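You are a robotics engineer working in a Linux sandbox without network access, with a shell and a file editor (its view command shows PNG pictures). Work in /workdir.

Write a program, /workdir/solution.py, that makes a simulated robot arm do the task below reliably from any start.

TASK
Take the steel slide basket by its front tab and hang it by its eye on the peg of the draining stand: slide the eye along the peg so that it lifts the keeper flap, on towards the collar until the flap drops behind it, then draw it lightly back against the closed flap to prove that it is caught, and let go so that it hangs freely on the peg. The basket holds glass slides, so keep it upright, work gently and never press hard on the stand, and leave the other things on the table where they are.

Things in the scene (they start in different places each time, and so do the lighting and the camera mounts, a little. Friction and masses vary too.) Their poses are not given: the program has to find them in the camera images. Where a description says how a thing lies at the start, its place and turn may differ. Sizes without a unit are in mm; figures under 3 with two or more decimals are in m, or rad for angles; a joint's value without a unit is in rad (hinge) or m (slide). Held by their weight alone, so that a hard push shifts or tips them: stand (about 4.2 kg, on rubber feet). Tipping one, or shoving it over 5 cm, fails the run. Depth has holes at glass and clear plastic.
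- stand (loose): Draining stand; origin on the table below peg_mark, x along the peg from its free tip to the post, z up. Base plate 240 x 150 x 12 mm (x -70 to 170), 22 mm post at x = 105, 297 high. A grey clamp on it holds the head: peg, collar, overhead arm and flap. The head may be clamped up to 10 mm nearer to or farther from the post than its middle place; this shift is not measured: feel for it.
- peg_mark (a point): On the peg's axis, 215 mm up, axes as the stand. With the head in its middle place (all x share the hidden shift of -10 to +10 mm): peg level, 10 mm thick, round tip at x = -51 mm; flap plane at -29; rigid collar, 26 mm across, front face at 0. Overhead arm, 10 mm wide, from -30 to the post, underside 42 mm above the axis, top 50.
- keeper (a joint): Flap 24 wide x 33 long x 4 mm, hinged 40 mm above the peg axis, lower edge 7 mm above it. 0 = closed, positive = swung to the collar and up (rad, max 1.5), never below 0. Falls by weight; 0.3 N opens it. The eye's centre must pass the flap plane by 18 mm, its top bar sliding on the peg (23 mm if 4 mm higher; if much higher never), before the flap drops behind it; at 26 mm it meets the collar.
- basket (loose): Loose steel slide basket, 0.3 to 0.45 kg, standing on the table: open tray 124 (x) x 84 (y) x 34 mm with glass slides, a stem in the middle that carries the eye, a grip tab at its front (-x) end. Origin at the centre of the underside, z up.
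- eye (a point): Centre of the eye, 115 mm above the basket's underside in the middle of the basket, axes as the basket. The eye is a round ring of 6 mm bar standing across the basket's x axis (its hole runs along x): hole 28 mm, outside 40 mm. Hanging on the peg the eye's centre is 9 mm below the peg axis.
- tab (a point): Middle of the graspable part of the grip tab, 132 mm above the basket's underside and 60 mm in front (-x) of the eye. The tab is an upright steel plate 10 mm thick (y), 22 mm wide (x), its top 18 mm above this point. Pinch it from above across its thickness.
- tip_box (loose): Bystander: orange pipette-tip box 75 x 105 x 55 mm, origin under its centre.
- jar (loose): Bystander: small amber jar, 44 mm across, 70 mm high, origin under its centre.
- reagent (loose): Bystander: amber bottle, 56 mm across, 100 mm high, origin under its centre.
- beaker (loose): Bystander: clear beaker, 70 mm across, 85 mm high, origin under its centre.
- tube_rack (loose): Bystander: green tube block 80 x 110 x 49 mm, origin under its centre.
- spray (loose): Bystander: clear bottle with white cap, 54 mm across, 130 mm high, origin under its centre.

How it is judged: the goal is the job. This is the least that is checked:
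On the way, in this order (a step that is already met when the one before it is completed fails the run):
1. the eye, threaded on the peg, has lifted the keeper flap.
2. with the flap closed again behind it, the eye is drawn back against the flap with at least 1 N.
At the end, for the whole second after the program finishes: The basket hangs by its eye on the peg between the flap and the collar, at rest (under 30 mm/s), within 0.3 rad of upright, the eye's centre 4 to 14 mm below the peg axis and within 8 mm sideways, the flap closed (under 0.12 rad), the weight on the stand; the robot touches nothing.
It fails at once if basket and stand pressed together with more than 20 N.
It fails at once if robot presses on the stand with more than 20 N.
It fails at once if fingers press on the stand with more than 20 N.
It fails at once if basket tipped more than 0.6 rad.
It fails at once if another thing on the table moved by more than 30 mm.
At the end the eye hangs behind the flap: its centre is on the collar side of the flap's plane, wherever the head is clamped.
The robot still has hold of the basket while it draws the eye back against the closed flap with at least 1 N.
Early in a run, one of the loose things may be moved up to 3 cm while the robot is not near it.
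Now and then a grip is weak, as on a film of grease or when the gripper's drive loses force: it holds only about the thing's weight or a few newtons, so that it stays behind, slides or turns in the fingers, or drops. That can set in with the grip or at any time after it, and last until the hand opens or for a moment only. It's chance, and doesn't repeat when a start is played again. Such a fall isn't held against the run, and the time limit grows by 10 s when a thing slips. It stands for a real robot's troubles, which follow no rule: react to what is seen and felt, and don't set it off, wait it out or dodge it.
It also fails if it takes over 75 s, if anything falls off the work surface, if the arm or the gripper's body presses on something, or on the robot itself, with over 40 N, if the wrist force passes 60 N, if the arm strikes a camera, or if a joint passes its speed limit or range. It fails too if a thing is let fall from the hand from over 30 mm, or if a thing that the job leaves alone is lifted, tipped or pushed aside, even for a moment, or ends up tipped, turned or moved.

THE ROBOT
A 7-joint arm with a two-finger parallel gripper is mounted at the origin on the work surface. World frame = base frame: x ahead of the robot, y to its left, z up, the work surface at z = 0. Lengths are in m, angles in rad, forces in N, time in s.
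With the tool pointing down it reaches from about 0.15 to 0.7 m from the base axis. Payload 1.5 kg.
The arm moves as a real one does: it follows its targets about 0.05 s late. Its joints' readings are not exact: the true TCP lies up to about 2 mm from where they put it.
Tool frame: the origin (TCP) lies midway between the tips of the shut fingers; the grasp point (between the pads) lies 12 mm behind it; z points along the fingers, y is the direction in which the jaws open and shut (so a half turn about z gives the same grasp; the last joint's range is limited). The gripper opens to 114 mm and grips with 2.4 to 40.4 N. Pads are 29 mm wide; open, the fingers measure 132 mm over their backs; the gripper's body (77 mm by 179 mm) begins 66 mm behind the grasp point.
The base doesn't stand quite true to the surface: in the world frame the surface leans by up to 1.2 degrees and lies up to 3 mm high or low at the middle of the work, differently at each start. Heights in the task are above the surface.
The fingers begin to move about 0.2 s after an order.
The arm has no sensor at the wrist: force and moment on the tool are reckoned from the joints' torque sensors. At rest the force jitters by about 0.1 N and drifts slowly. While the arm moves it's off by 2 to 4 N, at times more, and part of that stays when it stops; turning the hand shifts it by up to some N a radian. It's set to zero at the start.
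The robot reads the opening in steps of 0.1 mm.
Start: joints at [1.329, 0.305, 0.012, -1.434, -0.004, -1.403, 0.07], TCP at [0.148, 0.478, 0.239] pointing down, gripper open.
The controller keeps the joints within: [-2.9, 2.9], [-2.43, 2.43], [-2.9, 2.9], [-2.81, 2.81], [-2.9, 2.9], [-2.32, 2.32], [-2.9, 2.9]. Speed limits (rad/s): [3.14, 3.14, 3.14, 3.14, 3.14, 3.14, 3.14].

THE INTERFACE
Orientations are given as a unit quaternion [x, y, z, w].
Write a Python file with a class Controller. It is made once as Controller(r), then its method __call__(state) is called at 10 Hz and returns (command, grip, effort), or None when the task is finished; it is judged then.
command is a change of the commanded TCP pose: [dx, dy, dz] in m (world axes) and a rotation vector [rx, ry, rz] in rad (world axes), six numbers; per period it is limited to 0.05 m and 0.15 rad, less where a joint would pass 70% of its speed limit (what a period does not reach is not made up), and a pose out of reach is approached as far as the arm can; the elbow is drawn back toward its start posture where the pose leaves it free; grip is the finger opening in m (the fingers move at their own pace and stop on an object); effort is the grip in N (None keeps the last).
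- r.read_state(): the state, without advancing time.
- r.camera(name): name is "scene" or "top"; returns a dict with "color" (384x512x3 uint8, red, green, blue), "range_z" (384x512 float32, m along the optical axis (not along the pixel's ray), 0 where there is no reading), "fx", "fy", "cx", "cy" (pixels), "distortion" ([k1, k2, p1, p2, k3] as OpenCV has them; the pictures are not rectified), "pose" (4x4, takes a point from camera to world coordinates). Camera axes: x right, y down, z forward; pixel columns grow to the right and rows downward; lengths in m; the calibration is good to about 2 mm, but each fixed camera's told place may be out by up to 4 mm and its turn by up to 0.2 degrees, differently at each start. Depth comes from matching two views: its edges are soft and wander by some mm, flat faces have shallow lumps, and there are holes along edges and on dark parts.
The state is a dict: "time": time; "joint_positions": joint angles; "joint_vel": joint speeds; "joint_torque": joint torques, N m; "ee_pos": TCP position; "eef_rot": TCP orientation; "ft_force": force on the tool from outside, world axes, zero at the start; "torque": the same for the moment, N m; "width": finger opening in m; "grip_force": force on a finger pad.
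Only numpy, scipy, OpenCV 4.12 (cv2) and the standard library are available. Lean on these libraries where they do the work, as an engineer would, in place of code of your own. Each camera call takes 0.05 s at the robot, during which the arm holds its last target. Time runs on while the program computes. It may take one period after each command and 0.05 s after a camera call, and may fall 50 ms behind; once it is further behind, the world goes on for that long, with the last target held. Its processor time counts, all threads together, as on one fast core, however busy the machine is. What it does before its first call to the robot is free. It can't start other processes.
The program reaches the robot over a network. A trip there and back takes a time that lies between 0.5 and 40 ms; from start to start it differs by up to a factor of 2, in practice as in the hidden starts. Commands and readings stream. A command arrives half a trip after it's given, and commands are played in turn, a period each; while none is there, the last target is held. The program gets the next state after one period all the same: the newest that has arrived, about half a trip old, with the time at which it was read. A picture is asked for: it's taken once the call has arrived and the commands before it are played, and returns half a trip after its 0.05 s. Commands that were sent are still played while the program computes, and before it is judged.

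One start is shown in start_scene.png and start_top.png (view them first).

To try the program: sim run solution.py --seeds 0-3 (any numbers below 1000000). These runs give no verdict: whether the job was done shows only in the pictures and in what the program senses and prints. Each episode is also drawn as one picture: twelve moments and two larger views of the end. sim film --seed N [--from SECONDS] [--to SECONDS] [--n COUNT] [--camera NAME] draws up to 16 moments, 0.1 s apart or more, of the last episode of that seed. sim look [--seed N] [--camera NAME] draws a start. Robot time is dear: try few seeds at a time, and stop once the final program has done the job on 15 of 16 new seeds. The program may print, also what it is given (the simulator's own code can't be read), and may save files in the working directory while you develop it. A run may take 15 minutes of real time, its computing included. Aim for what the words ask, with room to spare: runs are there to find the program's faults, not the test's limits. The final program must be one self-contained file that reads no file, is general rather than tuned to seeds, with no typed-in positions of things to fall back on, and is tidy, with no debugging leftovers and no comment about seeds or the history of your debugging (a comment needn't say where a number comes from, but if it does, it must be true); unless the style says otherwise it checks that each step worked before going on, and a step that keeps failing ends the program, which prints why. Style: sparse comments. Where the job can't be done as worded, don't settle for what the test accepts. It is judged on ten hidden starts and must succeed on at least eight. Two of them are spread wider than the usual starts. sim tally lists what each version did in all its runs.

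View /workdir/start_scene.png

View /workdir/start_top.png

```bash
cd /workdir; ls -la; sim --help; sim run --help; sim film --help; sim look --help; python3 -c "import matplotlib; print(matplotlib.__version__)"; python3 --version; nproc
```

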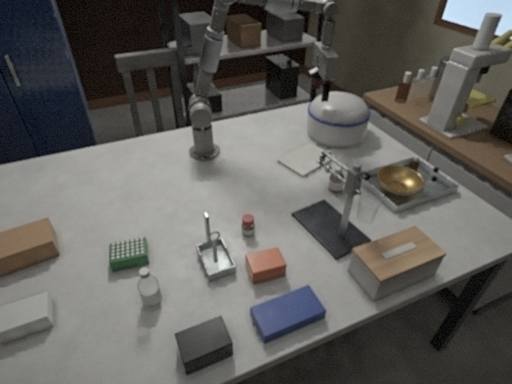

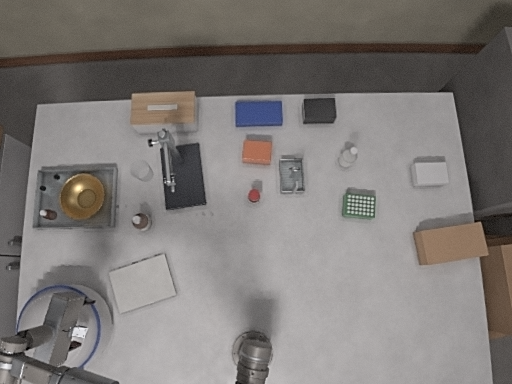

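```text
total 532
drwxr-xr-x  3 agent agent   4096 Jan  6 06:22 .
drwxr-xr-x 23 root  root    4096 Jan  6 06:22 ..
drwxr-xr-x  2 agent agent   4096 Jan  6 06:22 pics
-rw-r--r--  1 agent agent 268169 Jan  1  1970 start_scene.png
-rw-r--r--  1 agent agent 258377 Jan  1  1970 start_top.png
usage: sim [-h] {run,look,film,tally} ...

positional arguments:
  {run,look,film,tally}

options:
  -h, --help            show this help message and exit
usage: sim run [-h] [--seeds SEEDS] [--film] program

positional arguments:
  program

options:
  -h, --help     show this help message and exit
  --seeds SEEDS
  --film
usage: sim film [-h] [--seed SEED] [--from START] [--to STOP] [--n N]
                [--camera CAMERA]

options:
  -h, --help       show this help message and exit
  --seed SEED
  --from START
  --to STOP
  --n N
  --camera CAMERA
usage: sim look [-h] [--seed SEED] [--camera CAMERA]

options:
  -h, --help       show this help message and exit
  --seed SEED
  --camera CAMERA
Python 3.13.15
4
Traceback (most recent call last):
  File "<string>", line 1, in <module>
    import matplotlib; print(matplotlib.__version__)
    ^^^^^^^^^^^^^^^^^
ModuleNotFoundError: No module named 'matplotlib'
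```

```bash
cd /workdir; mkdir -p data; cat > grab.py <<'E'
import numpy as np, pickle, time, os
class Controller:
    def __init__(s, r):
        s.r=r
    def __call__(s, st):
        d={'state':st}
        for n in ('scene','top'):
            d[n]=[s.r.camera(n) for _ in range(4)]
        k=len(os.listdir('/workdir/data'))
        pickle.dump(d,open('/workdir/data/g%d_%d.pkl'%(k,time.time()*1000%1e8),'wb'))
        print(k,st)
        for n in ('scene','top'):
            print({a:b for a,b in d[n][0].items() if a not in('color','range_z')})
        return None
E
time sim run grab.py --seeds 0-0; ls data pics; sim tally
```

```text
seed 0: ran (1.77 s)
  peaks (forces smoothed over 0.04 s; joint_speed as a share of its limit): {'wrist_N': 0.05, 'joint_speed': 0.0}
  printed:
    0 {'time': 0.0, 'joint_positions': array([ 1.33063052e+00,  3.04907968e-01,  1.46235168e-02, -1.43878033e+00,
            1.22870620e-03, -1.40281737e+00,  6.89639634e-02]), 'joint_vel': array([-0.00165511, -0.0010692 , -0.00119219, -0.00019585,  0.00372619,
            0.00246225,  0.00223085]), 'joint_torque': array([ -0.13367684, -20.20976342,  -0.58504417,   8.27756077,
            -0.42774947,  -0.31981274,   0.02056136]), 'ee_pos': array([0.14364728, 0.47699556, 0.23646242]), 'eef_rot': array([ 8.03456287e-01,  5.95352157e-01, -3.67513933e-03, -5.44183619e-04]), 'ft_force': array([0., 0., 0.]), 'torque': array([-0.00402182, -0.00260146, -0.00604945]), 'grip_force': 0.0, 'width': 0.11424}
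    {'fx': 355.08642690680296, 'fy': 355.08642690680296, 'cx': 250.71031512822242, 'cy': 190.048290710369, 'distortion': array([0.00821038, 0.        , 0.        , 0.        , 0.        ]), 'pose': array([[ 0.39859928,  0.59251395, -0.70003274,  1.30476083],
           [ 0.91702761, -0.24635581,  0.3136386 , -0.34831496],
           [ 0.01337811, -0.76696547, -0.6415489 ,  0.86429402],
           [ 0.        ,  0.        ,  0.        ,  1.        ]])}
    {'fx': 352.46151370860366, 'fy': 352.46151370860366, 'cx': 253.7920830352278, 'cy': 188.59677404736877, 'distortion': array([-0.08549488,  0.        ,  0.        ,  0.        ,  0.        ]), 'pose': array([[-0.02249793, -0.97339391,  0.228031  ,  0.28603004],
           [-0.99965933,  0.02492169,  0.00775491, -0.02801654],
           [-0.0132315 , -0.22777885, -0.97362299,  1.27776371],
           [ 0.        ,  0.        ,  0.        ,  1.        ]])}
1 run
data:
g0_16614261.pkl

pics:
version 1, grab.py: 1 runs, on seeds 0; peak wrist force 0 N, highest fall 0 mm, largest shift of a thing to be left alone 0 mm
The program as it stands hasn't run.

real	0m22.385s
user	0m0.117s
sys	0m0.036s
```

```bash
cd /workdir; sed -i '/print(k,st)/d; /print({a/d' grab.py; python3 - <<'E'
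s=open('/workdir/grab.py').read().replace("        for n in ('scene','top'):\n        return","        return")
open('/workdir/grab.py','w').write(s)
E
cat grab.py; time sim run grab.py --seeds 1-7; ls -la data pics; sim look --seed 0 --camera x
```

```text
import numpy as np, pickle, time, os
class Controller:
    def __init__(s, r):
        s.r=r
    def __call__(s, st):
        d={'state':st}
        for n in ('scene','top'):
            d[n]=[s.r.camera(n) for _ in range(4)]
        k=len(os.listdir('/workdir/data'))
        pickle.dump(d,open('/workdir/data/g%d_%d.pkl'%(k,time.time()*1000%1e8),'wb'))
        return None
seed 1: ran (1.75 s)
  peaks (forces smoothed over 0.04 s; joint_speed as a share of its limit): {'wrist_N': 0.32, 'joint_speed': 0.0}
seed 2: ran (1.74 s)
  peaks (forces smoothed over 0.04 s; joint_speed as a share of its limit): {'wrist_N': 0.14, 'joint_speed': 0.0}
seed 3: ran (1.78 s)
  peaks (forces smoothed over 0.04 s; joint_speed as a share of its limit): {'wrist_N': 0.44, 'joint_speed': 0.01}
seed 4: ran (1.77 s)
  peaks (forces smoothed over 0.04 s; joint_speed as a share of its limit): {'wrist_N': 0.24, 'joint_speed': 0.0}
seed 5: ran (1.77 s)
  peaks (forces smoothed over 0.04 s; joint_speed as a share of its limit): {'wrist_N': 0.06, 'joint_speed': 0.0}
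seed 6: ran (1.78 s)
  peaks (forces smoothed over 0.04 s; joint_speed as a share of its limit): {'wrist_N': 0.27, 'joint_speed': 0.0}
seed 7: ran (1.77 s)
  peaks (forces smoothed over 0.04 s; joint_speed as a share of its limit): {'wrist_N': 0.71, 'joint_speed': 0.01}
7 run
data:
total 86056
drwxr-xr-x 2 agent agent     4096 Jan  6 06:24 .
drwxr-xr-x 4 agent agent     4096 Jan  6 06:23 ..
-rw-r--r-- 1 agent agent 11013977 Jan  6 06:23 g0_16614261.pkl
-rw-r--r-- 1 agent agent 11013977 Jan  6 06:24 g1_16659149.pkl
-rw-r--r-- 1 agent agent 11013977 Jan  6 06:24 g2_16659400.pkl
-rw-r--r-- 1 agent agent 11013977 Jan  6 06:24 g3_16660679.pkl
-rw-r--r-- 1 agent agent 11013977 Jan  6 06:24 g4_16662496.pkl
-rw-r--r-- 1 agent agent 11013977 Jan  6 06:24 g5_16686258.pkl
-rw-r--r-- 1 agent agent 11013977 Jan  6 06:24 g6_16687096.pkl
-rw-r--r-- 1 agent agent 11013977 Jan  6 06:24 g7_16687553.pkl

pics:
total 8
drwxr-xr-x 2 agent agent 4096 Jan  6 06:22 .
drwxr-xr-x 4 agent agent 4096 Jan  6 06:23 ..

real	1m6.865s
user	0m0.085s
sys	0m0.034s
refused: cameras: scene, top
```

```bash
cd /workdir; cat > v.py <<'E'
import pickle,glob,numpy as np,cv2
D=[pickle.load(open(f,'rb')) for f in sorted(glob.glob('data/g*.pkl'))]
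for n in('top','scene'):
    ims=[np.mean([c['color'] for c in d[n]],0).astype(np.uint8)[...,::-1] for d in D]
    ims.append(ims[0]*0)
    cv2.imwrite('pics/all_%s.png'%n,np.vstack([np.hstack(ims[i:i+3]) for i in (0,3,6)]))
for d in D:
    for n in('top','scene'):
        c=d[n]; z=np.array([x['range_z'] for x in c]); ok=(z>0).all(0)
        print(n,c[0]['pose'][:3,3].round(3),round(c[0]['fx']),c[0]['distortion'][0].round(3),np.median(z.std(0)[ok]),np.std([x['color'].astype(float) for x in c],0).mean(), np.abs(c[0]['pose']-c[1]['pose']).max())
E
python3 v.py
```

View /workdir/pics/all_top.png

View /workdir/pics/all_scene.png

```text
top [ 0.286 -0.028  1.278] 352 -0.085 0.0026557017 1.7397974182967098 0.0
scene [ 1.305 -0.348  0.864] 355 0.008 0.0026894822 1.523410027351015 0.0
top [ 0.276 -0.004  1.3  ] 352 -0.085 0.0027390548 2.0462043169698756 0.0
scene [ 1.321 -0.346  0.851] 355 0.008 0.0027061687 1.4988313586172515 0.0
top [ 0.268 -0.01   1.295] 352 -0.085 0.0026539634 1.8443479005120953 0.0
scene [ 1.306 -0.355  0.866] 355 0.008 0.0028133227 1.291035440170288 0.0
top [ 0.292 -0.003  1.302] 352 -0.085 0.002626622 1.687974197955071 0.0
scene [ 1.32  -0.36   0.817] 355 0.008 0.0027009938 1.511730247593472 0.0
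top [ 0.287 -0.012  1.308] 352 -0.085 0.0027651475 1.8753526605343767 0.0
scene [ 1.331 -0.321  0.847] 355 0.008 0.002749926 1.5545897902409622 0.0
top [ 0.28  -0.014  1.288] 352 -0.085 0.0026812004 1.9907863299263662 0.0
scene [ 1.31  -0.367  0.845] 355 0.008 0.0027486712 1.5021973954043806 0.0
top [ 0.256 -0.033  1.28 ] 352 -0.085 0.0026759375 1.8388102520696137 0.0
scene [ 1.291 -0.371  0.831] 355 0.008 0.002638659 1.4387374003462212 0.0
top [ 0.326 -0.022  1.296] 352 -0.085 0.002582915 1.8748020657277482 0.0
scene [ 1.318 -0.349  0.849] 355 0.008 0.0027722057 1.4708146240955173 0.0
```

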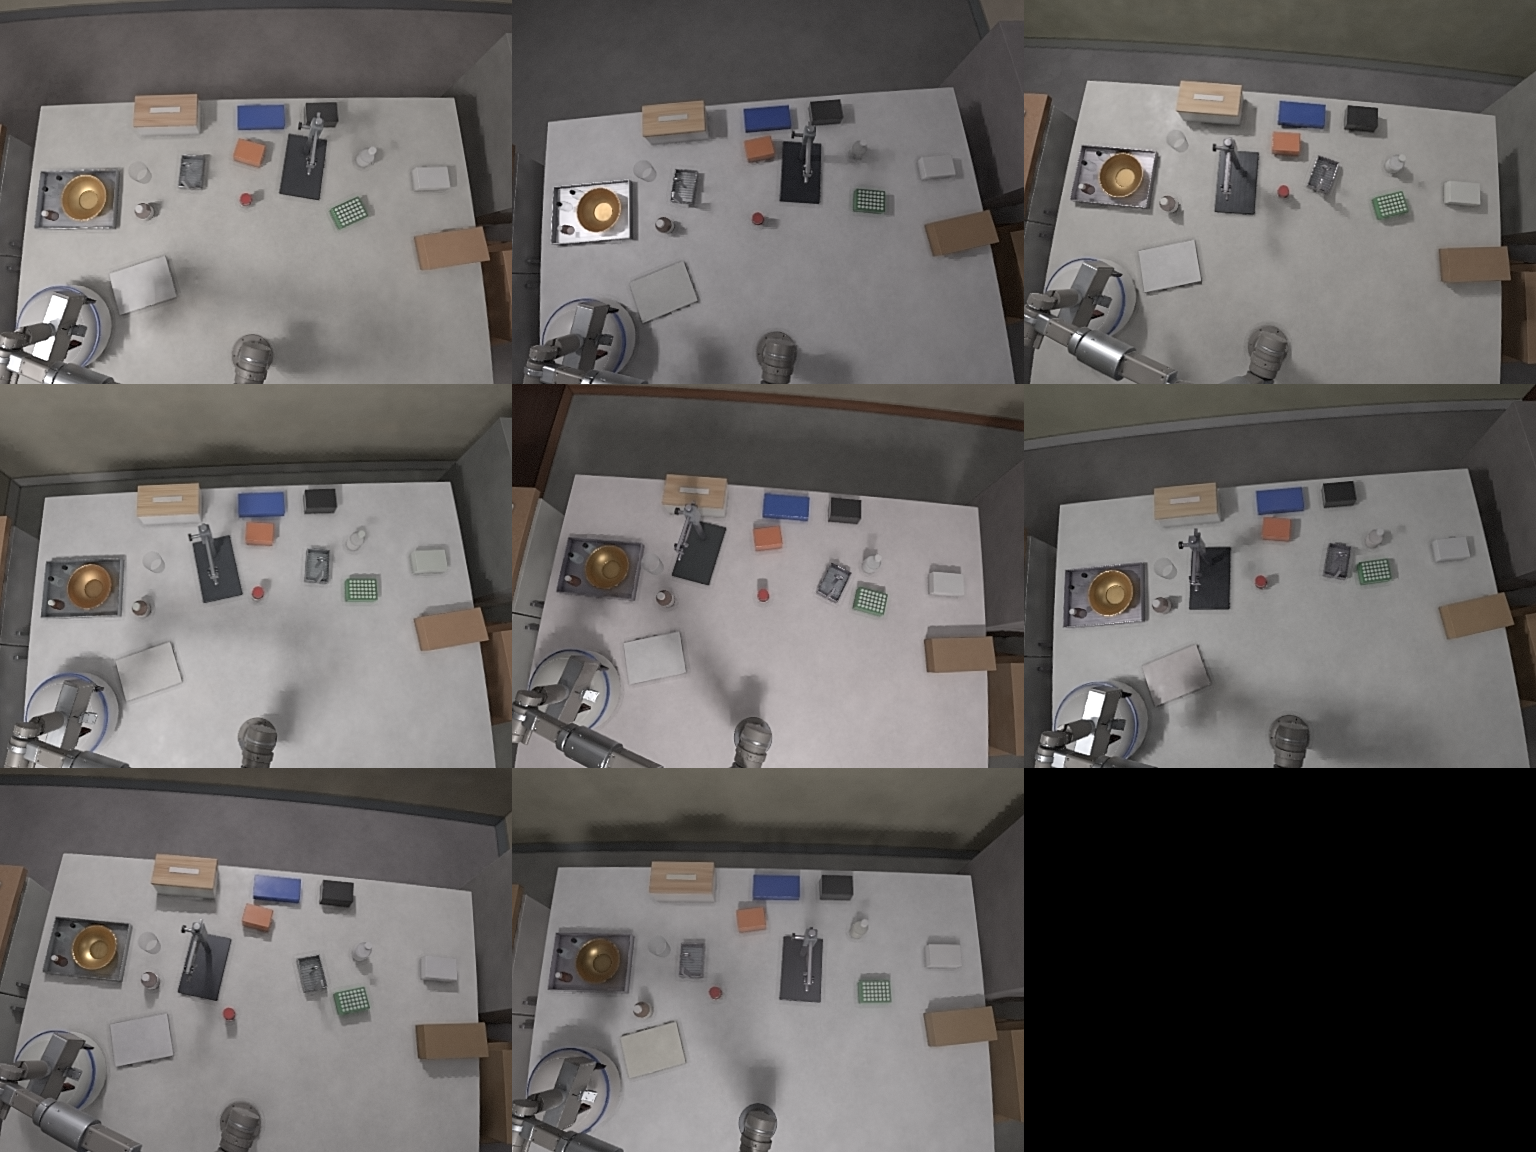

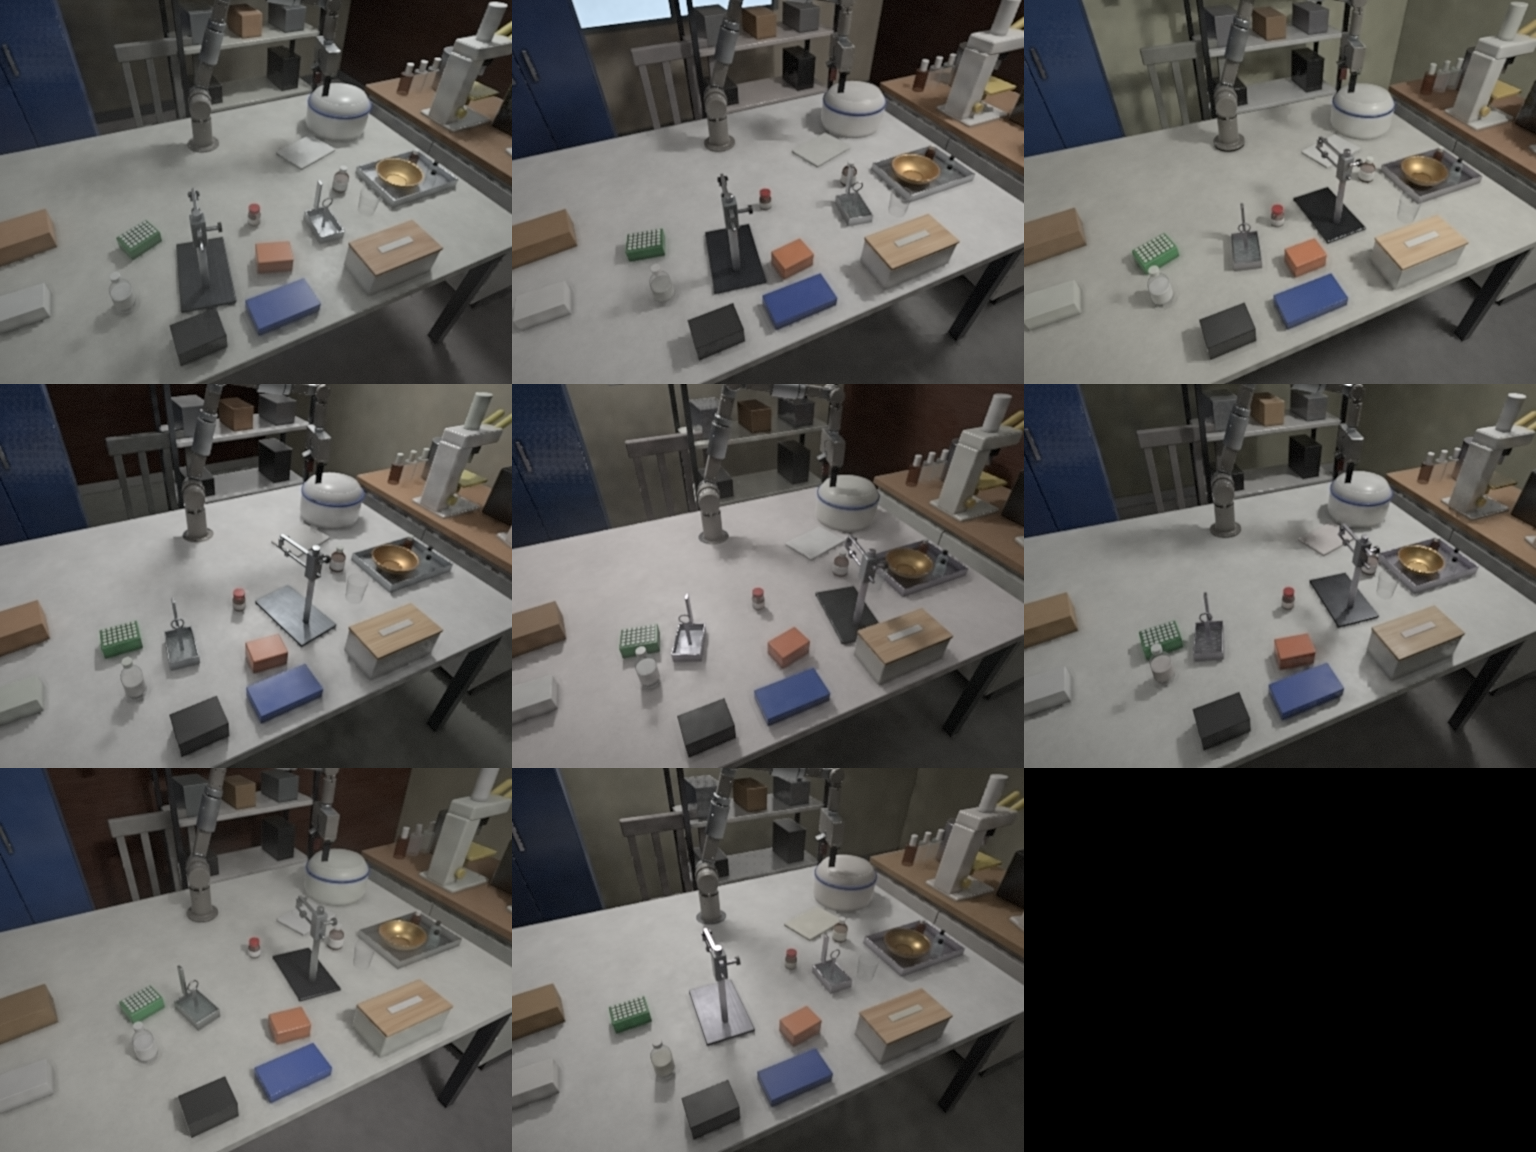

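```bash
cd /workdir; cat > lib.py <<'E'
import pickle,glob,numpy as np,cv2
D=[pickle.load(open(f,'rb')) for f in sorted(glob.glob('data/g*.pkl'))]
def K(c): return np.array([[c['fx'],0,c['cx']],[0,c['fy'],c['cy']],[0,0,1]])
def cloud(cs):
    c=cs[0]
    z=np.array([x['range_z'] for x in cs]); n=(z>0).sum(0); z=z.sum(0)/np.maximum(n,1)
    u,v=np.meshgrid(np.arange(512.),np.arange(384.))
    r=cv2.undistortPoints(np.stack([u,v],-1).reshape(-1,1,2),K(c),c['distortion']).reshape(384,512,2)
    P=np.dstack([r*z[...,None],z])@c['pose'][:3,:3].T+c['pose'][:3,3]
    P[n==0]=np.nan
    return P
def col(cs): return np.mean([c['color'] for c in cs],0).astype(np.uint8)[...,::-1]
def proj(c,P):
    T=np.linalg.inv(c['pose']); q=np.asarray(P,float).reshape(-1,3)@T[:3,:3].T+T[:3,3]
    return cv2.projectPoints(q,np.zeros(3),np.zeros(3),K(c),c['distortion'])[0].reshape(-1,2)
E
cat > v2.py <<'E'
from lib import *
B={'top':[(193,172),(173,187),(301,175),(318,182),(322,197),(313,175),(312,207),(180,192)],'scene':[(322,212),(340,197),(221,238),(181,253),(176,245),(185,245),(196,228),(318,198)]}
S={'top':[(305,158),(290,165),(210,175),(214,182),(183,160),(183,185),(203,192),(292,195)],'scene':[(203,248),(222,232),(305,188),(300,205),(340,205),(322,192),(308,182),(208,218)]}
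for nm,L,h,k in(('b',B,32,6),('s',S,64,3)):
  rows=[]
  for n in('top','scene'):
    a=[];b=[]
    for d,(u,v) in zip(D,L[n]):
        P=cloud(d[n]);C=col(d[n])
        H=cv2.applyColorMap(np.clip(np.nan_to_num(P[...,2]+.01)/(.17 if nm=='b' else .32)*255,0,255).astype(np.uint8),cv2.COLORMAP_TURBO);H[np.isnan(P[...,2])]=0
        a.append(cv2.resize(C[v-h:v+h,u-h:u+h],None,fx=k,fy=k,interpolation=cv2.INTER_CUBIC));b.append(cv2.resize(H[v-h:v+h,u-h:u+h],None,fx=k,fy=k,interpolation=cv2.INTER_NEAREST))
    cv2.imwrite(f'pics/z_{nm}_{n}.png',np.vstack([np.hstack(a[:4]),np.hstack(b[:4]),np.hstack(a[4:]),np.hstack(b[4:])]))
E
python3 v2.py
```

View /workdir/pics/z_b_top.png

View /workdir/pics/z_b_scene.png

View /workdir/pics/z_s_top.png

View /workdir/pics/z_s_scene.png

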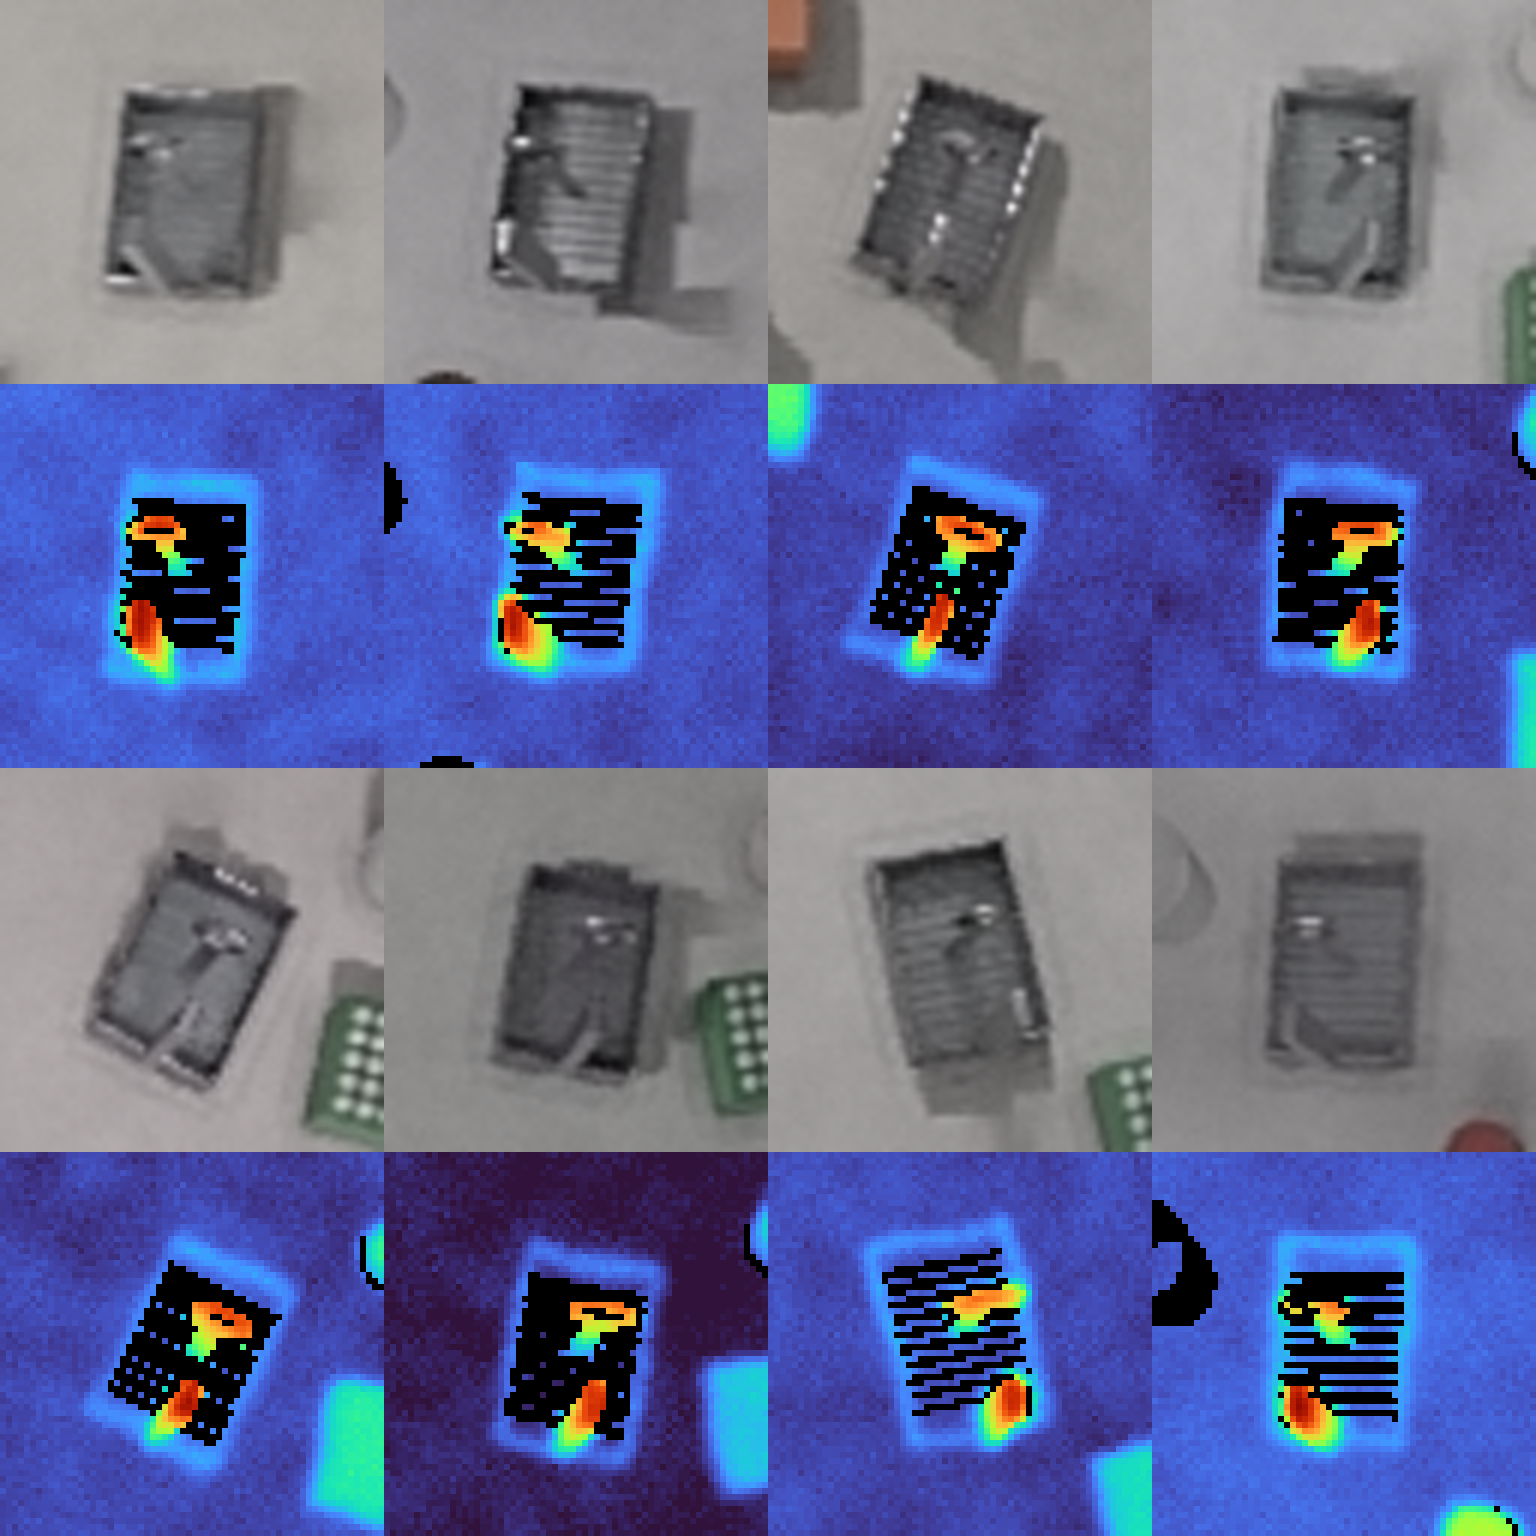

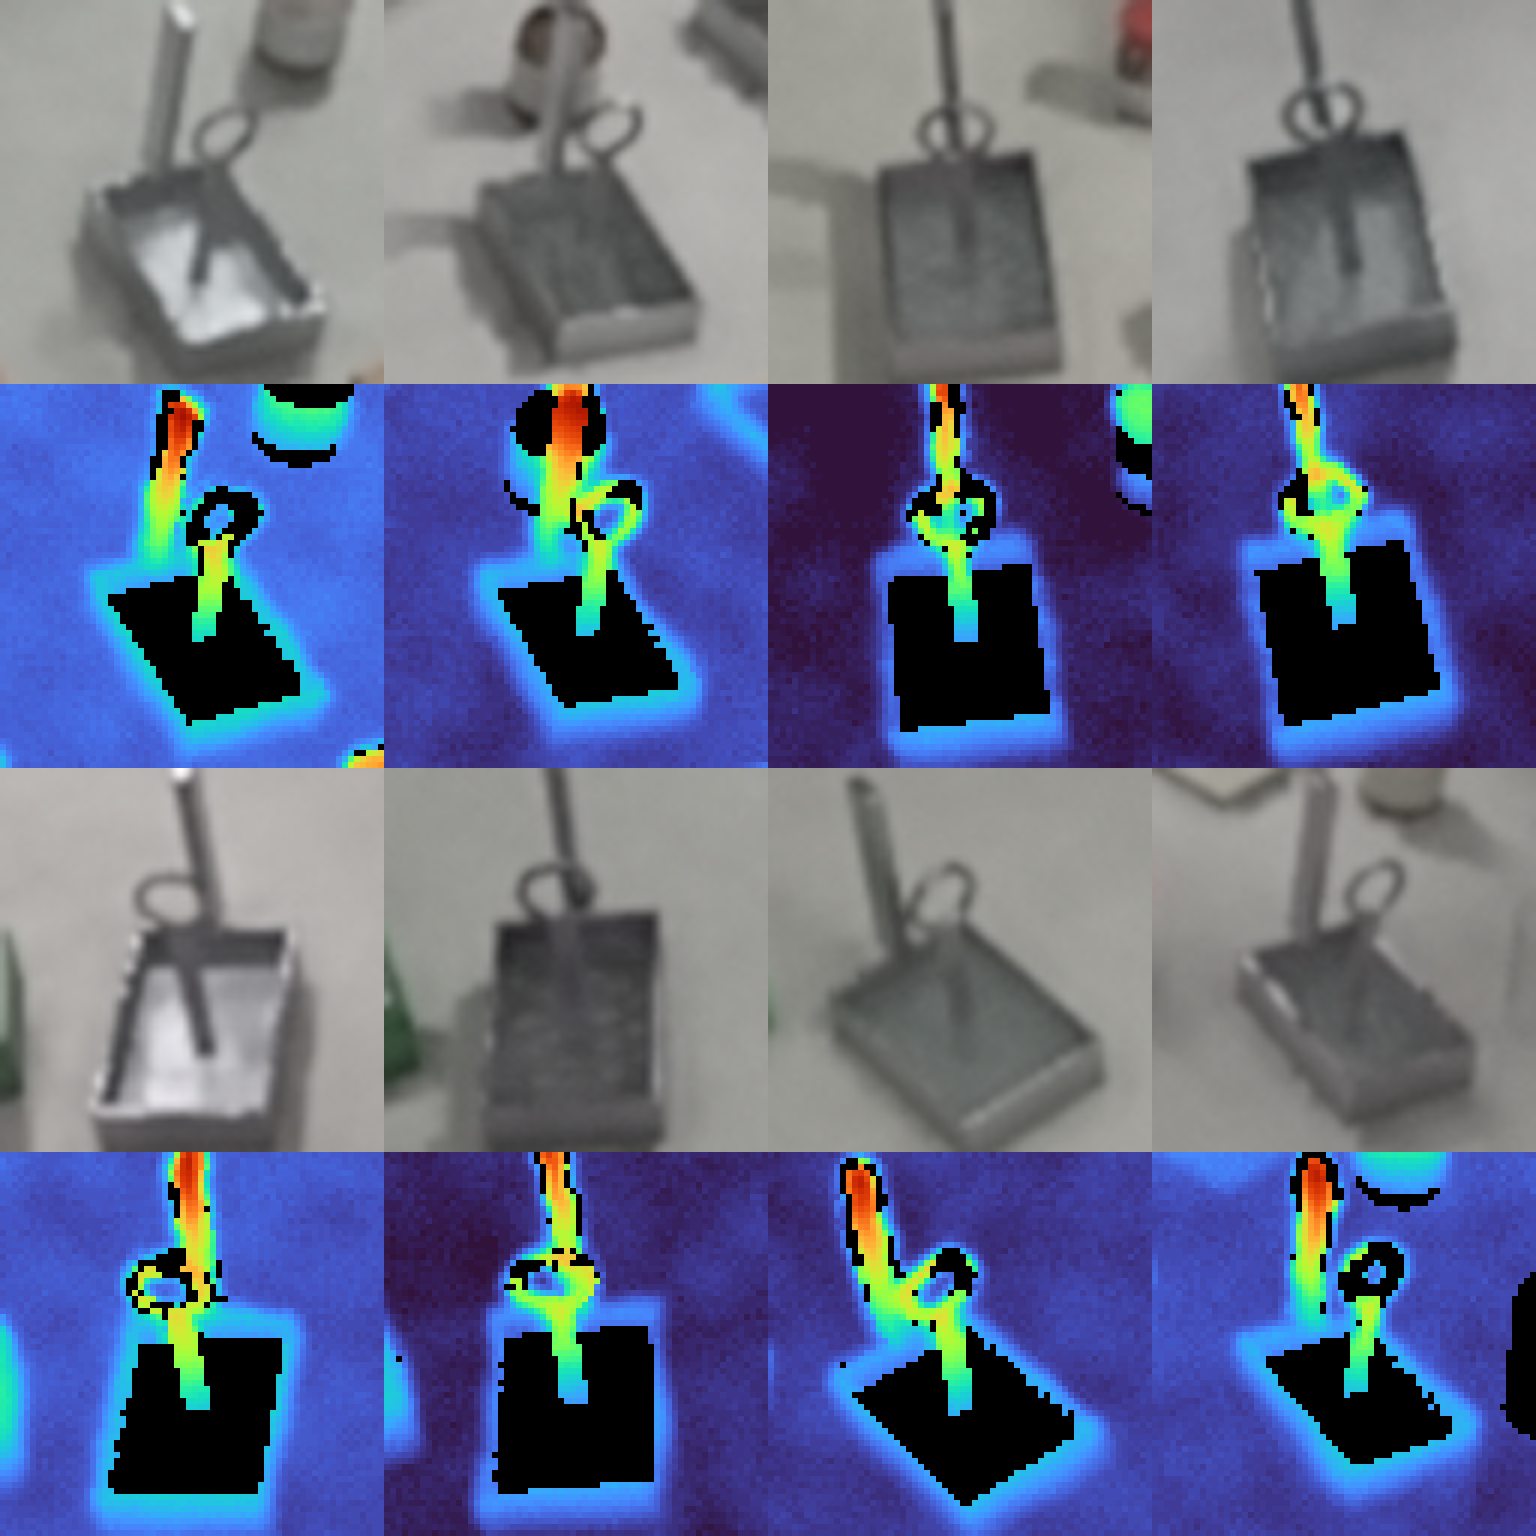

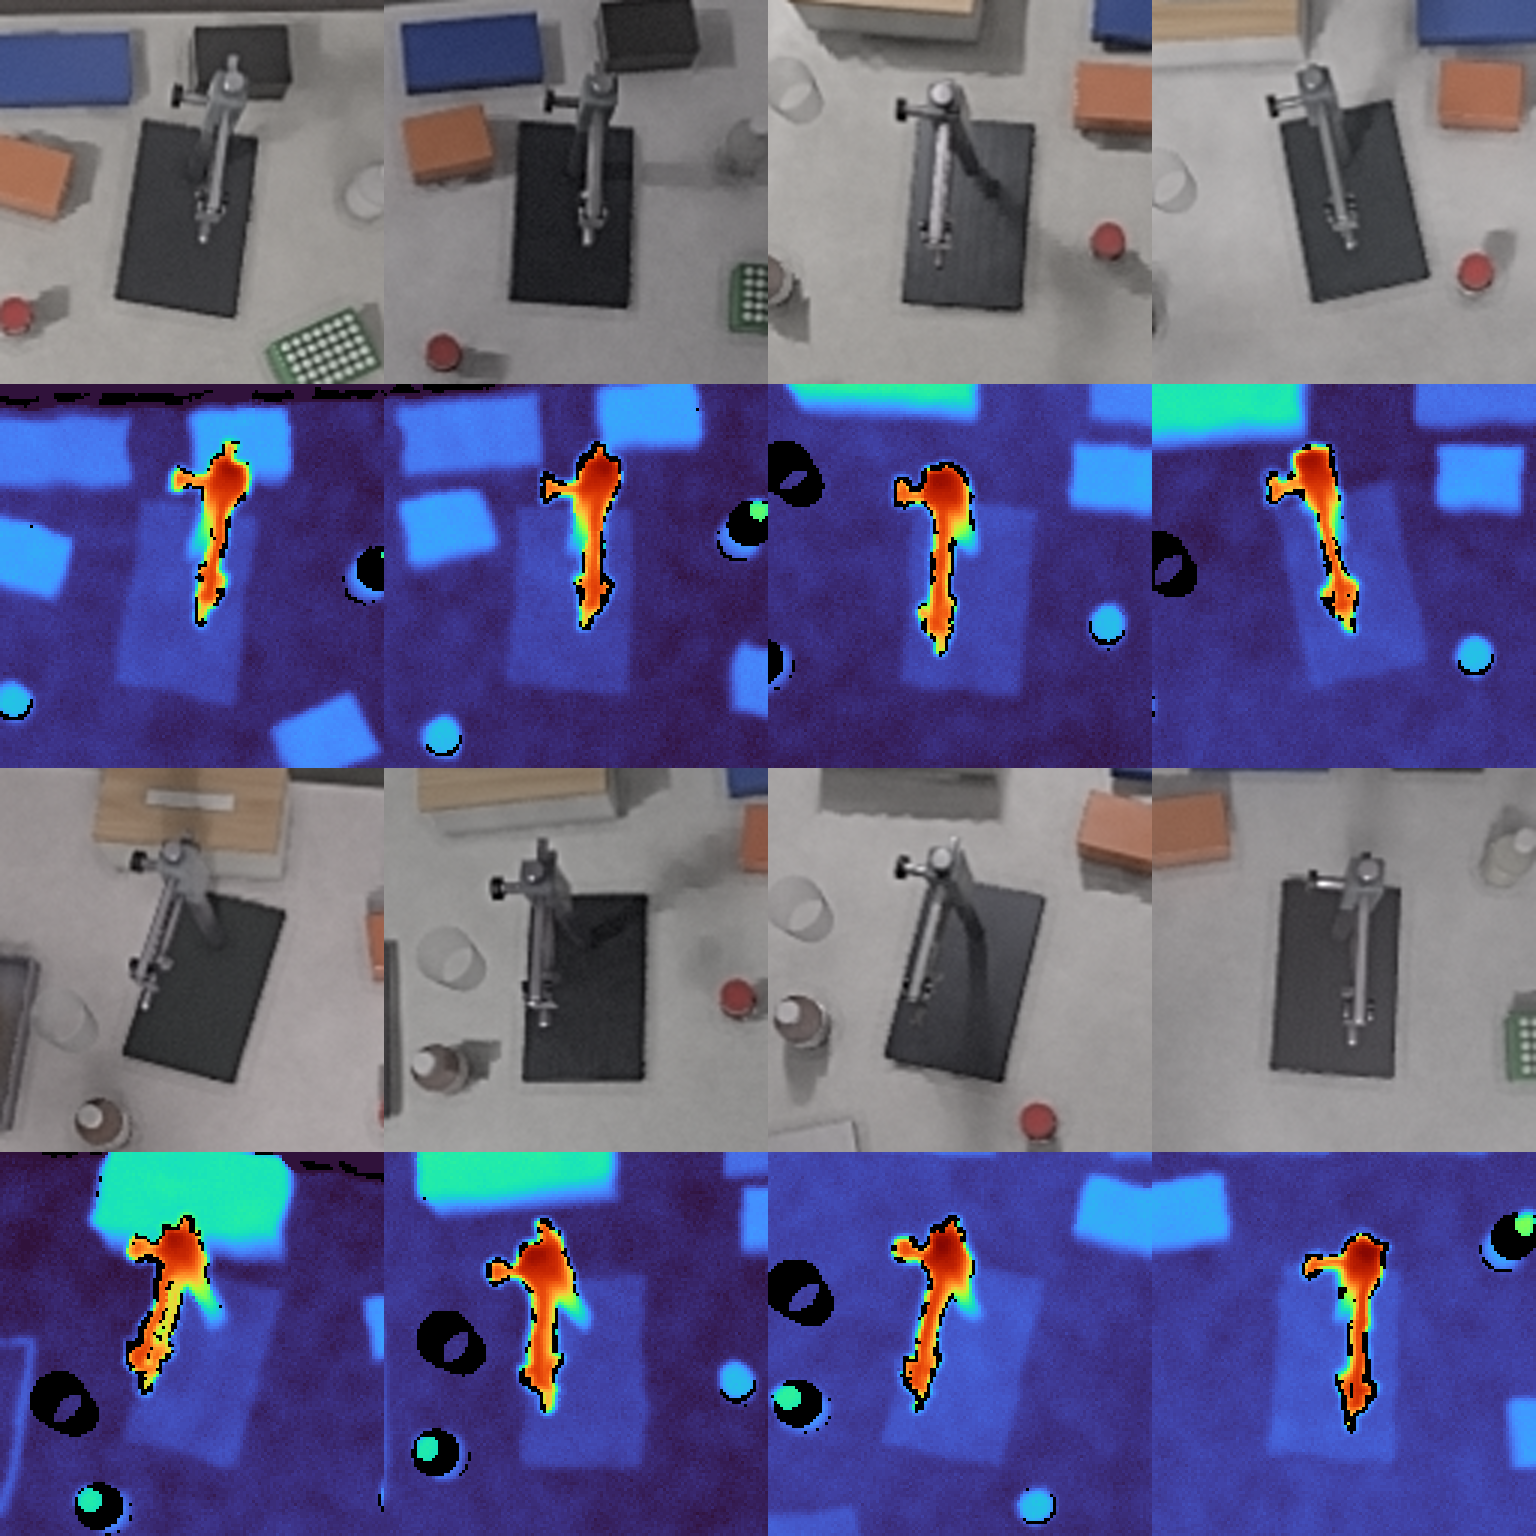

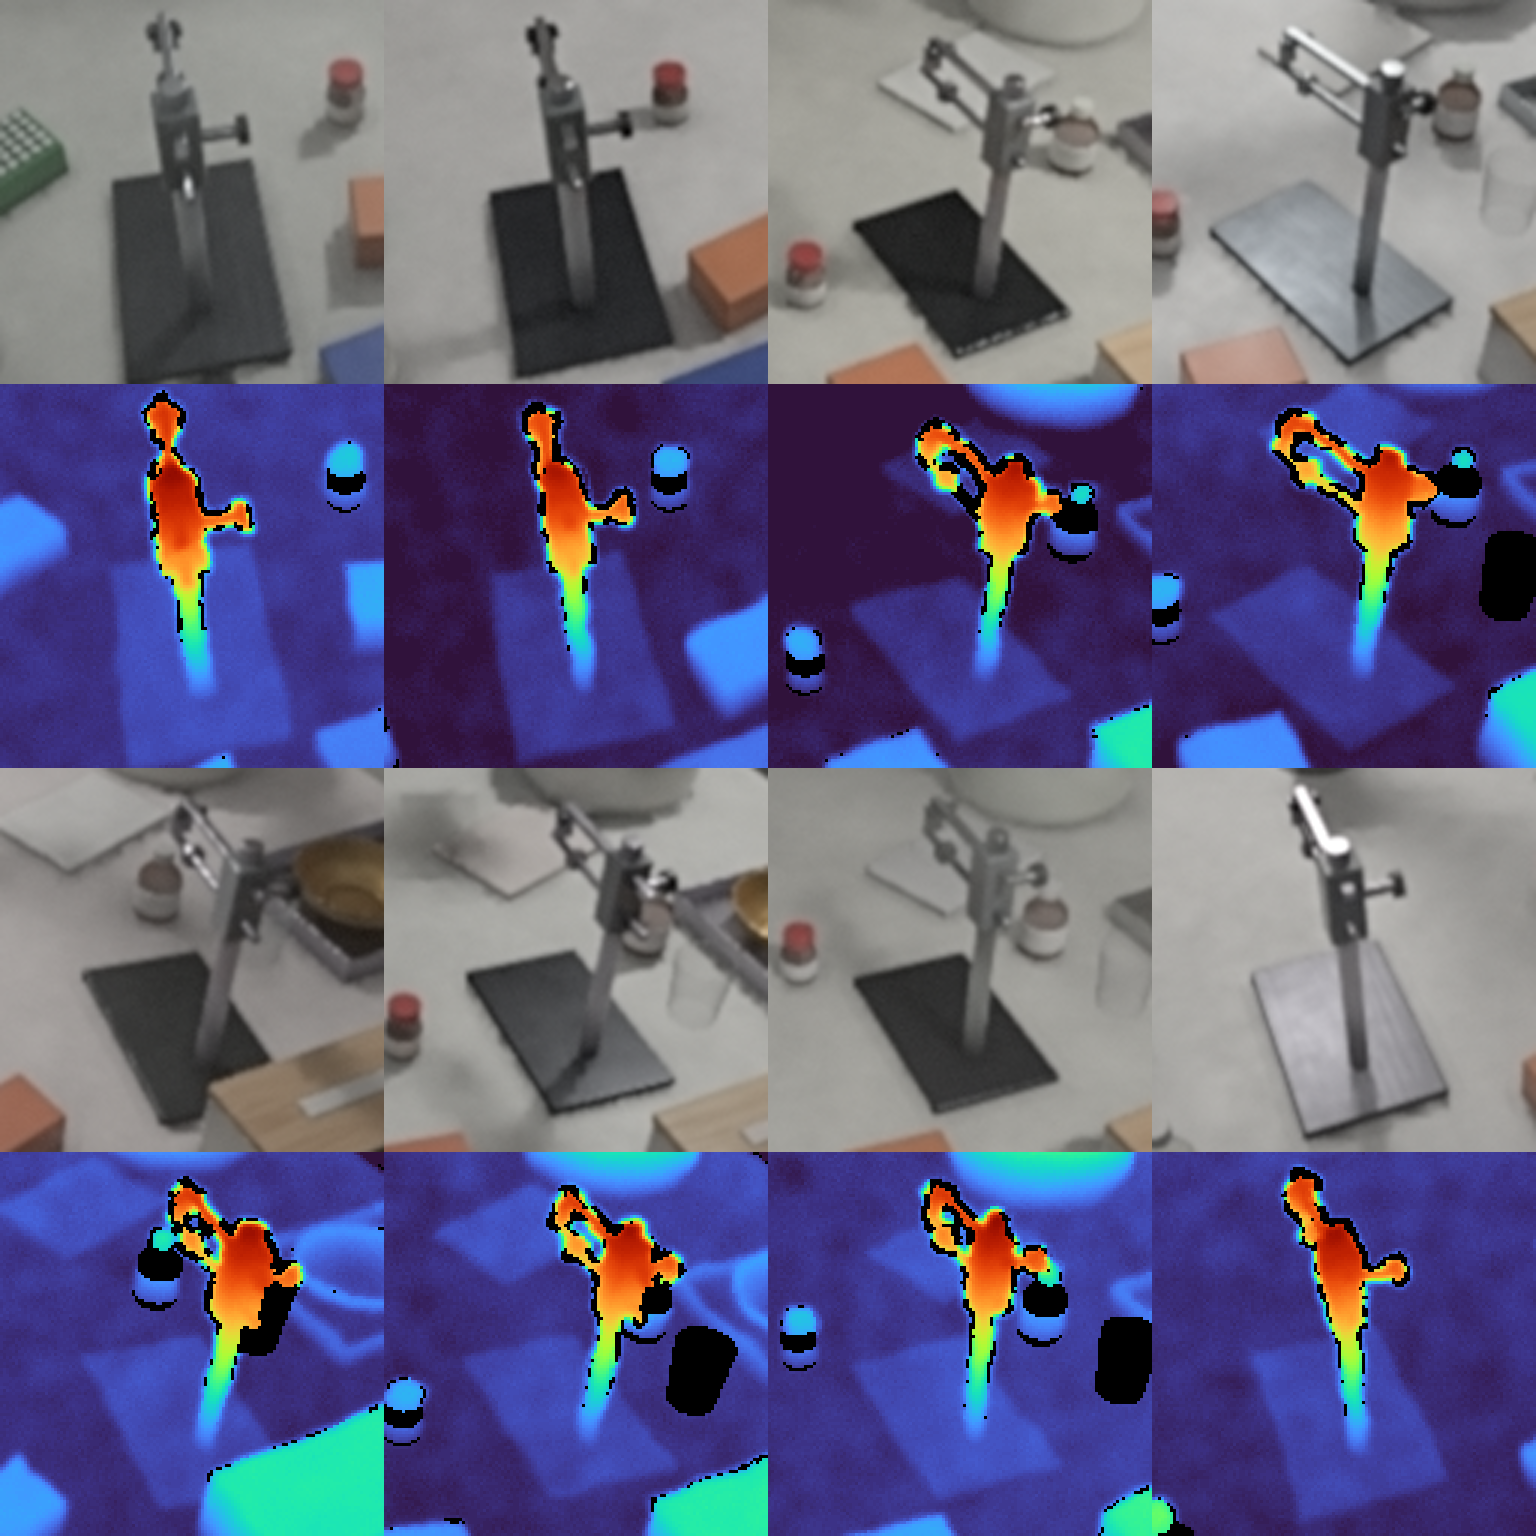

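```bash
cd /workdir; cat > v3.py <<'E'
from lib import *
for d in D:
    o=[]
    for n in('top','scene'):
        P=cloud(d[n]).reshape(-1,3);P=P[(P[:,0]>.15)&(P[:,0]<.75)&(abs(P[:,1])<.5)&(abs(P[:,2])<.03)]
        A=np.c_[P[:,0]-.5,P[:,1],np.ones(len(P))];k=np.ones(len(P),bool)
        for t in(.01,.006,.005,.005):
            w=np.linalg.lstsq(A[k],P[k,2],rcond=None)[0];k=abs(A@w-P[:,2])<t
        o.append([np.degrees(w[0]),np.degrees(w[1]),w[2]*1e3,np.std((A@w-P[:,2])[k])*1e3])
    print(np.round(o[0],2),np.round(o[1],2),np.round(np.subtract(*o),2))
E
python3 v3.py; sim look --seed 3 --camera scene; ls pics
```

```text
[0.02 0.71 4.29 1.9 ] [-0.15  0.78  7.78  1.83] [ 0.17 -0.06 -3.49  0.07]
[0.36 0.78 1.19 1.98] [ 0.25  0.98 -3.63  1.88] [ 0.11 -0.2   4.82  0.1 ]
[ 1.12  0.25 -0.63  1.94] [ 1.29  0.26 -8.24  1.86] [-0.17 -0.01  7.61  0.09]
[-0.97  0.16  3.11  1.94] [-0.83  0.04 -3.54  1.81] [-0.14  0.12  6.65  0.13]
[-0.75 -0.19  2.64  2.  ] [-0.74 -0.19  4.89  1.8 ] [-0.01 -0.   -2.25  0.2 ]
[ 0.02  1.   -3.9   1.95] [-0.02  0.91 -1.45  1.85] [ 0.04  0.1  -2.45  0.1 ]
[0.62 0.89 4.49 1.95] [0.48 0.97 3.08 1.69] [ 0.14 -0.08  1.42  0.26]
[-0.77 -0.02  9.48  1.94] [-0.65  0.18  1.61  1.83] [-0.12 -0.2   7.86  0.11]
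picture: /workdir/pics/look_2.png
all_scene.png
all_top.png
look_2.png
z_b_scene.png
z_b_top.png
z_s_scene.png
z_s_top.png
```

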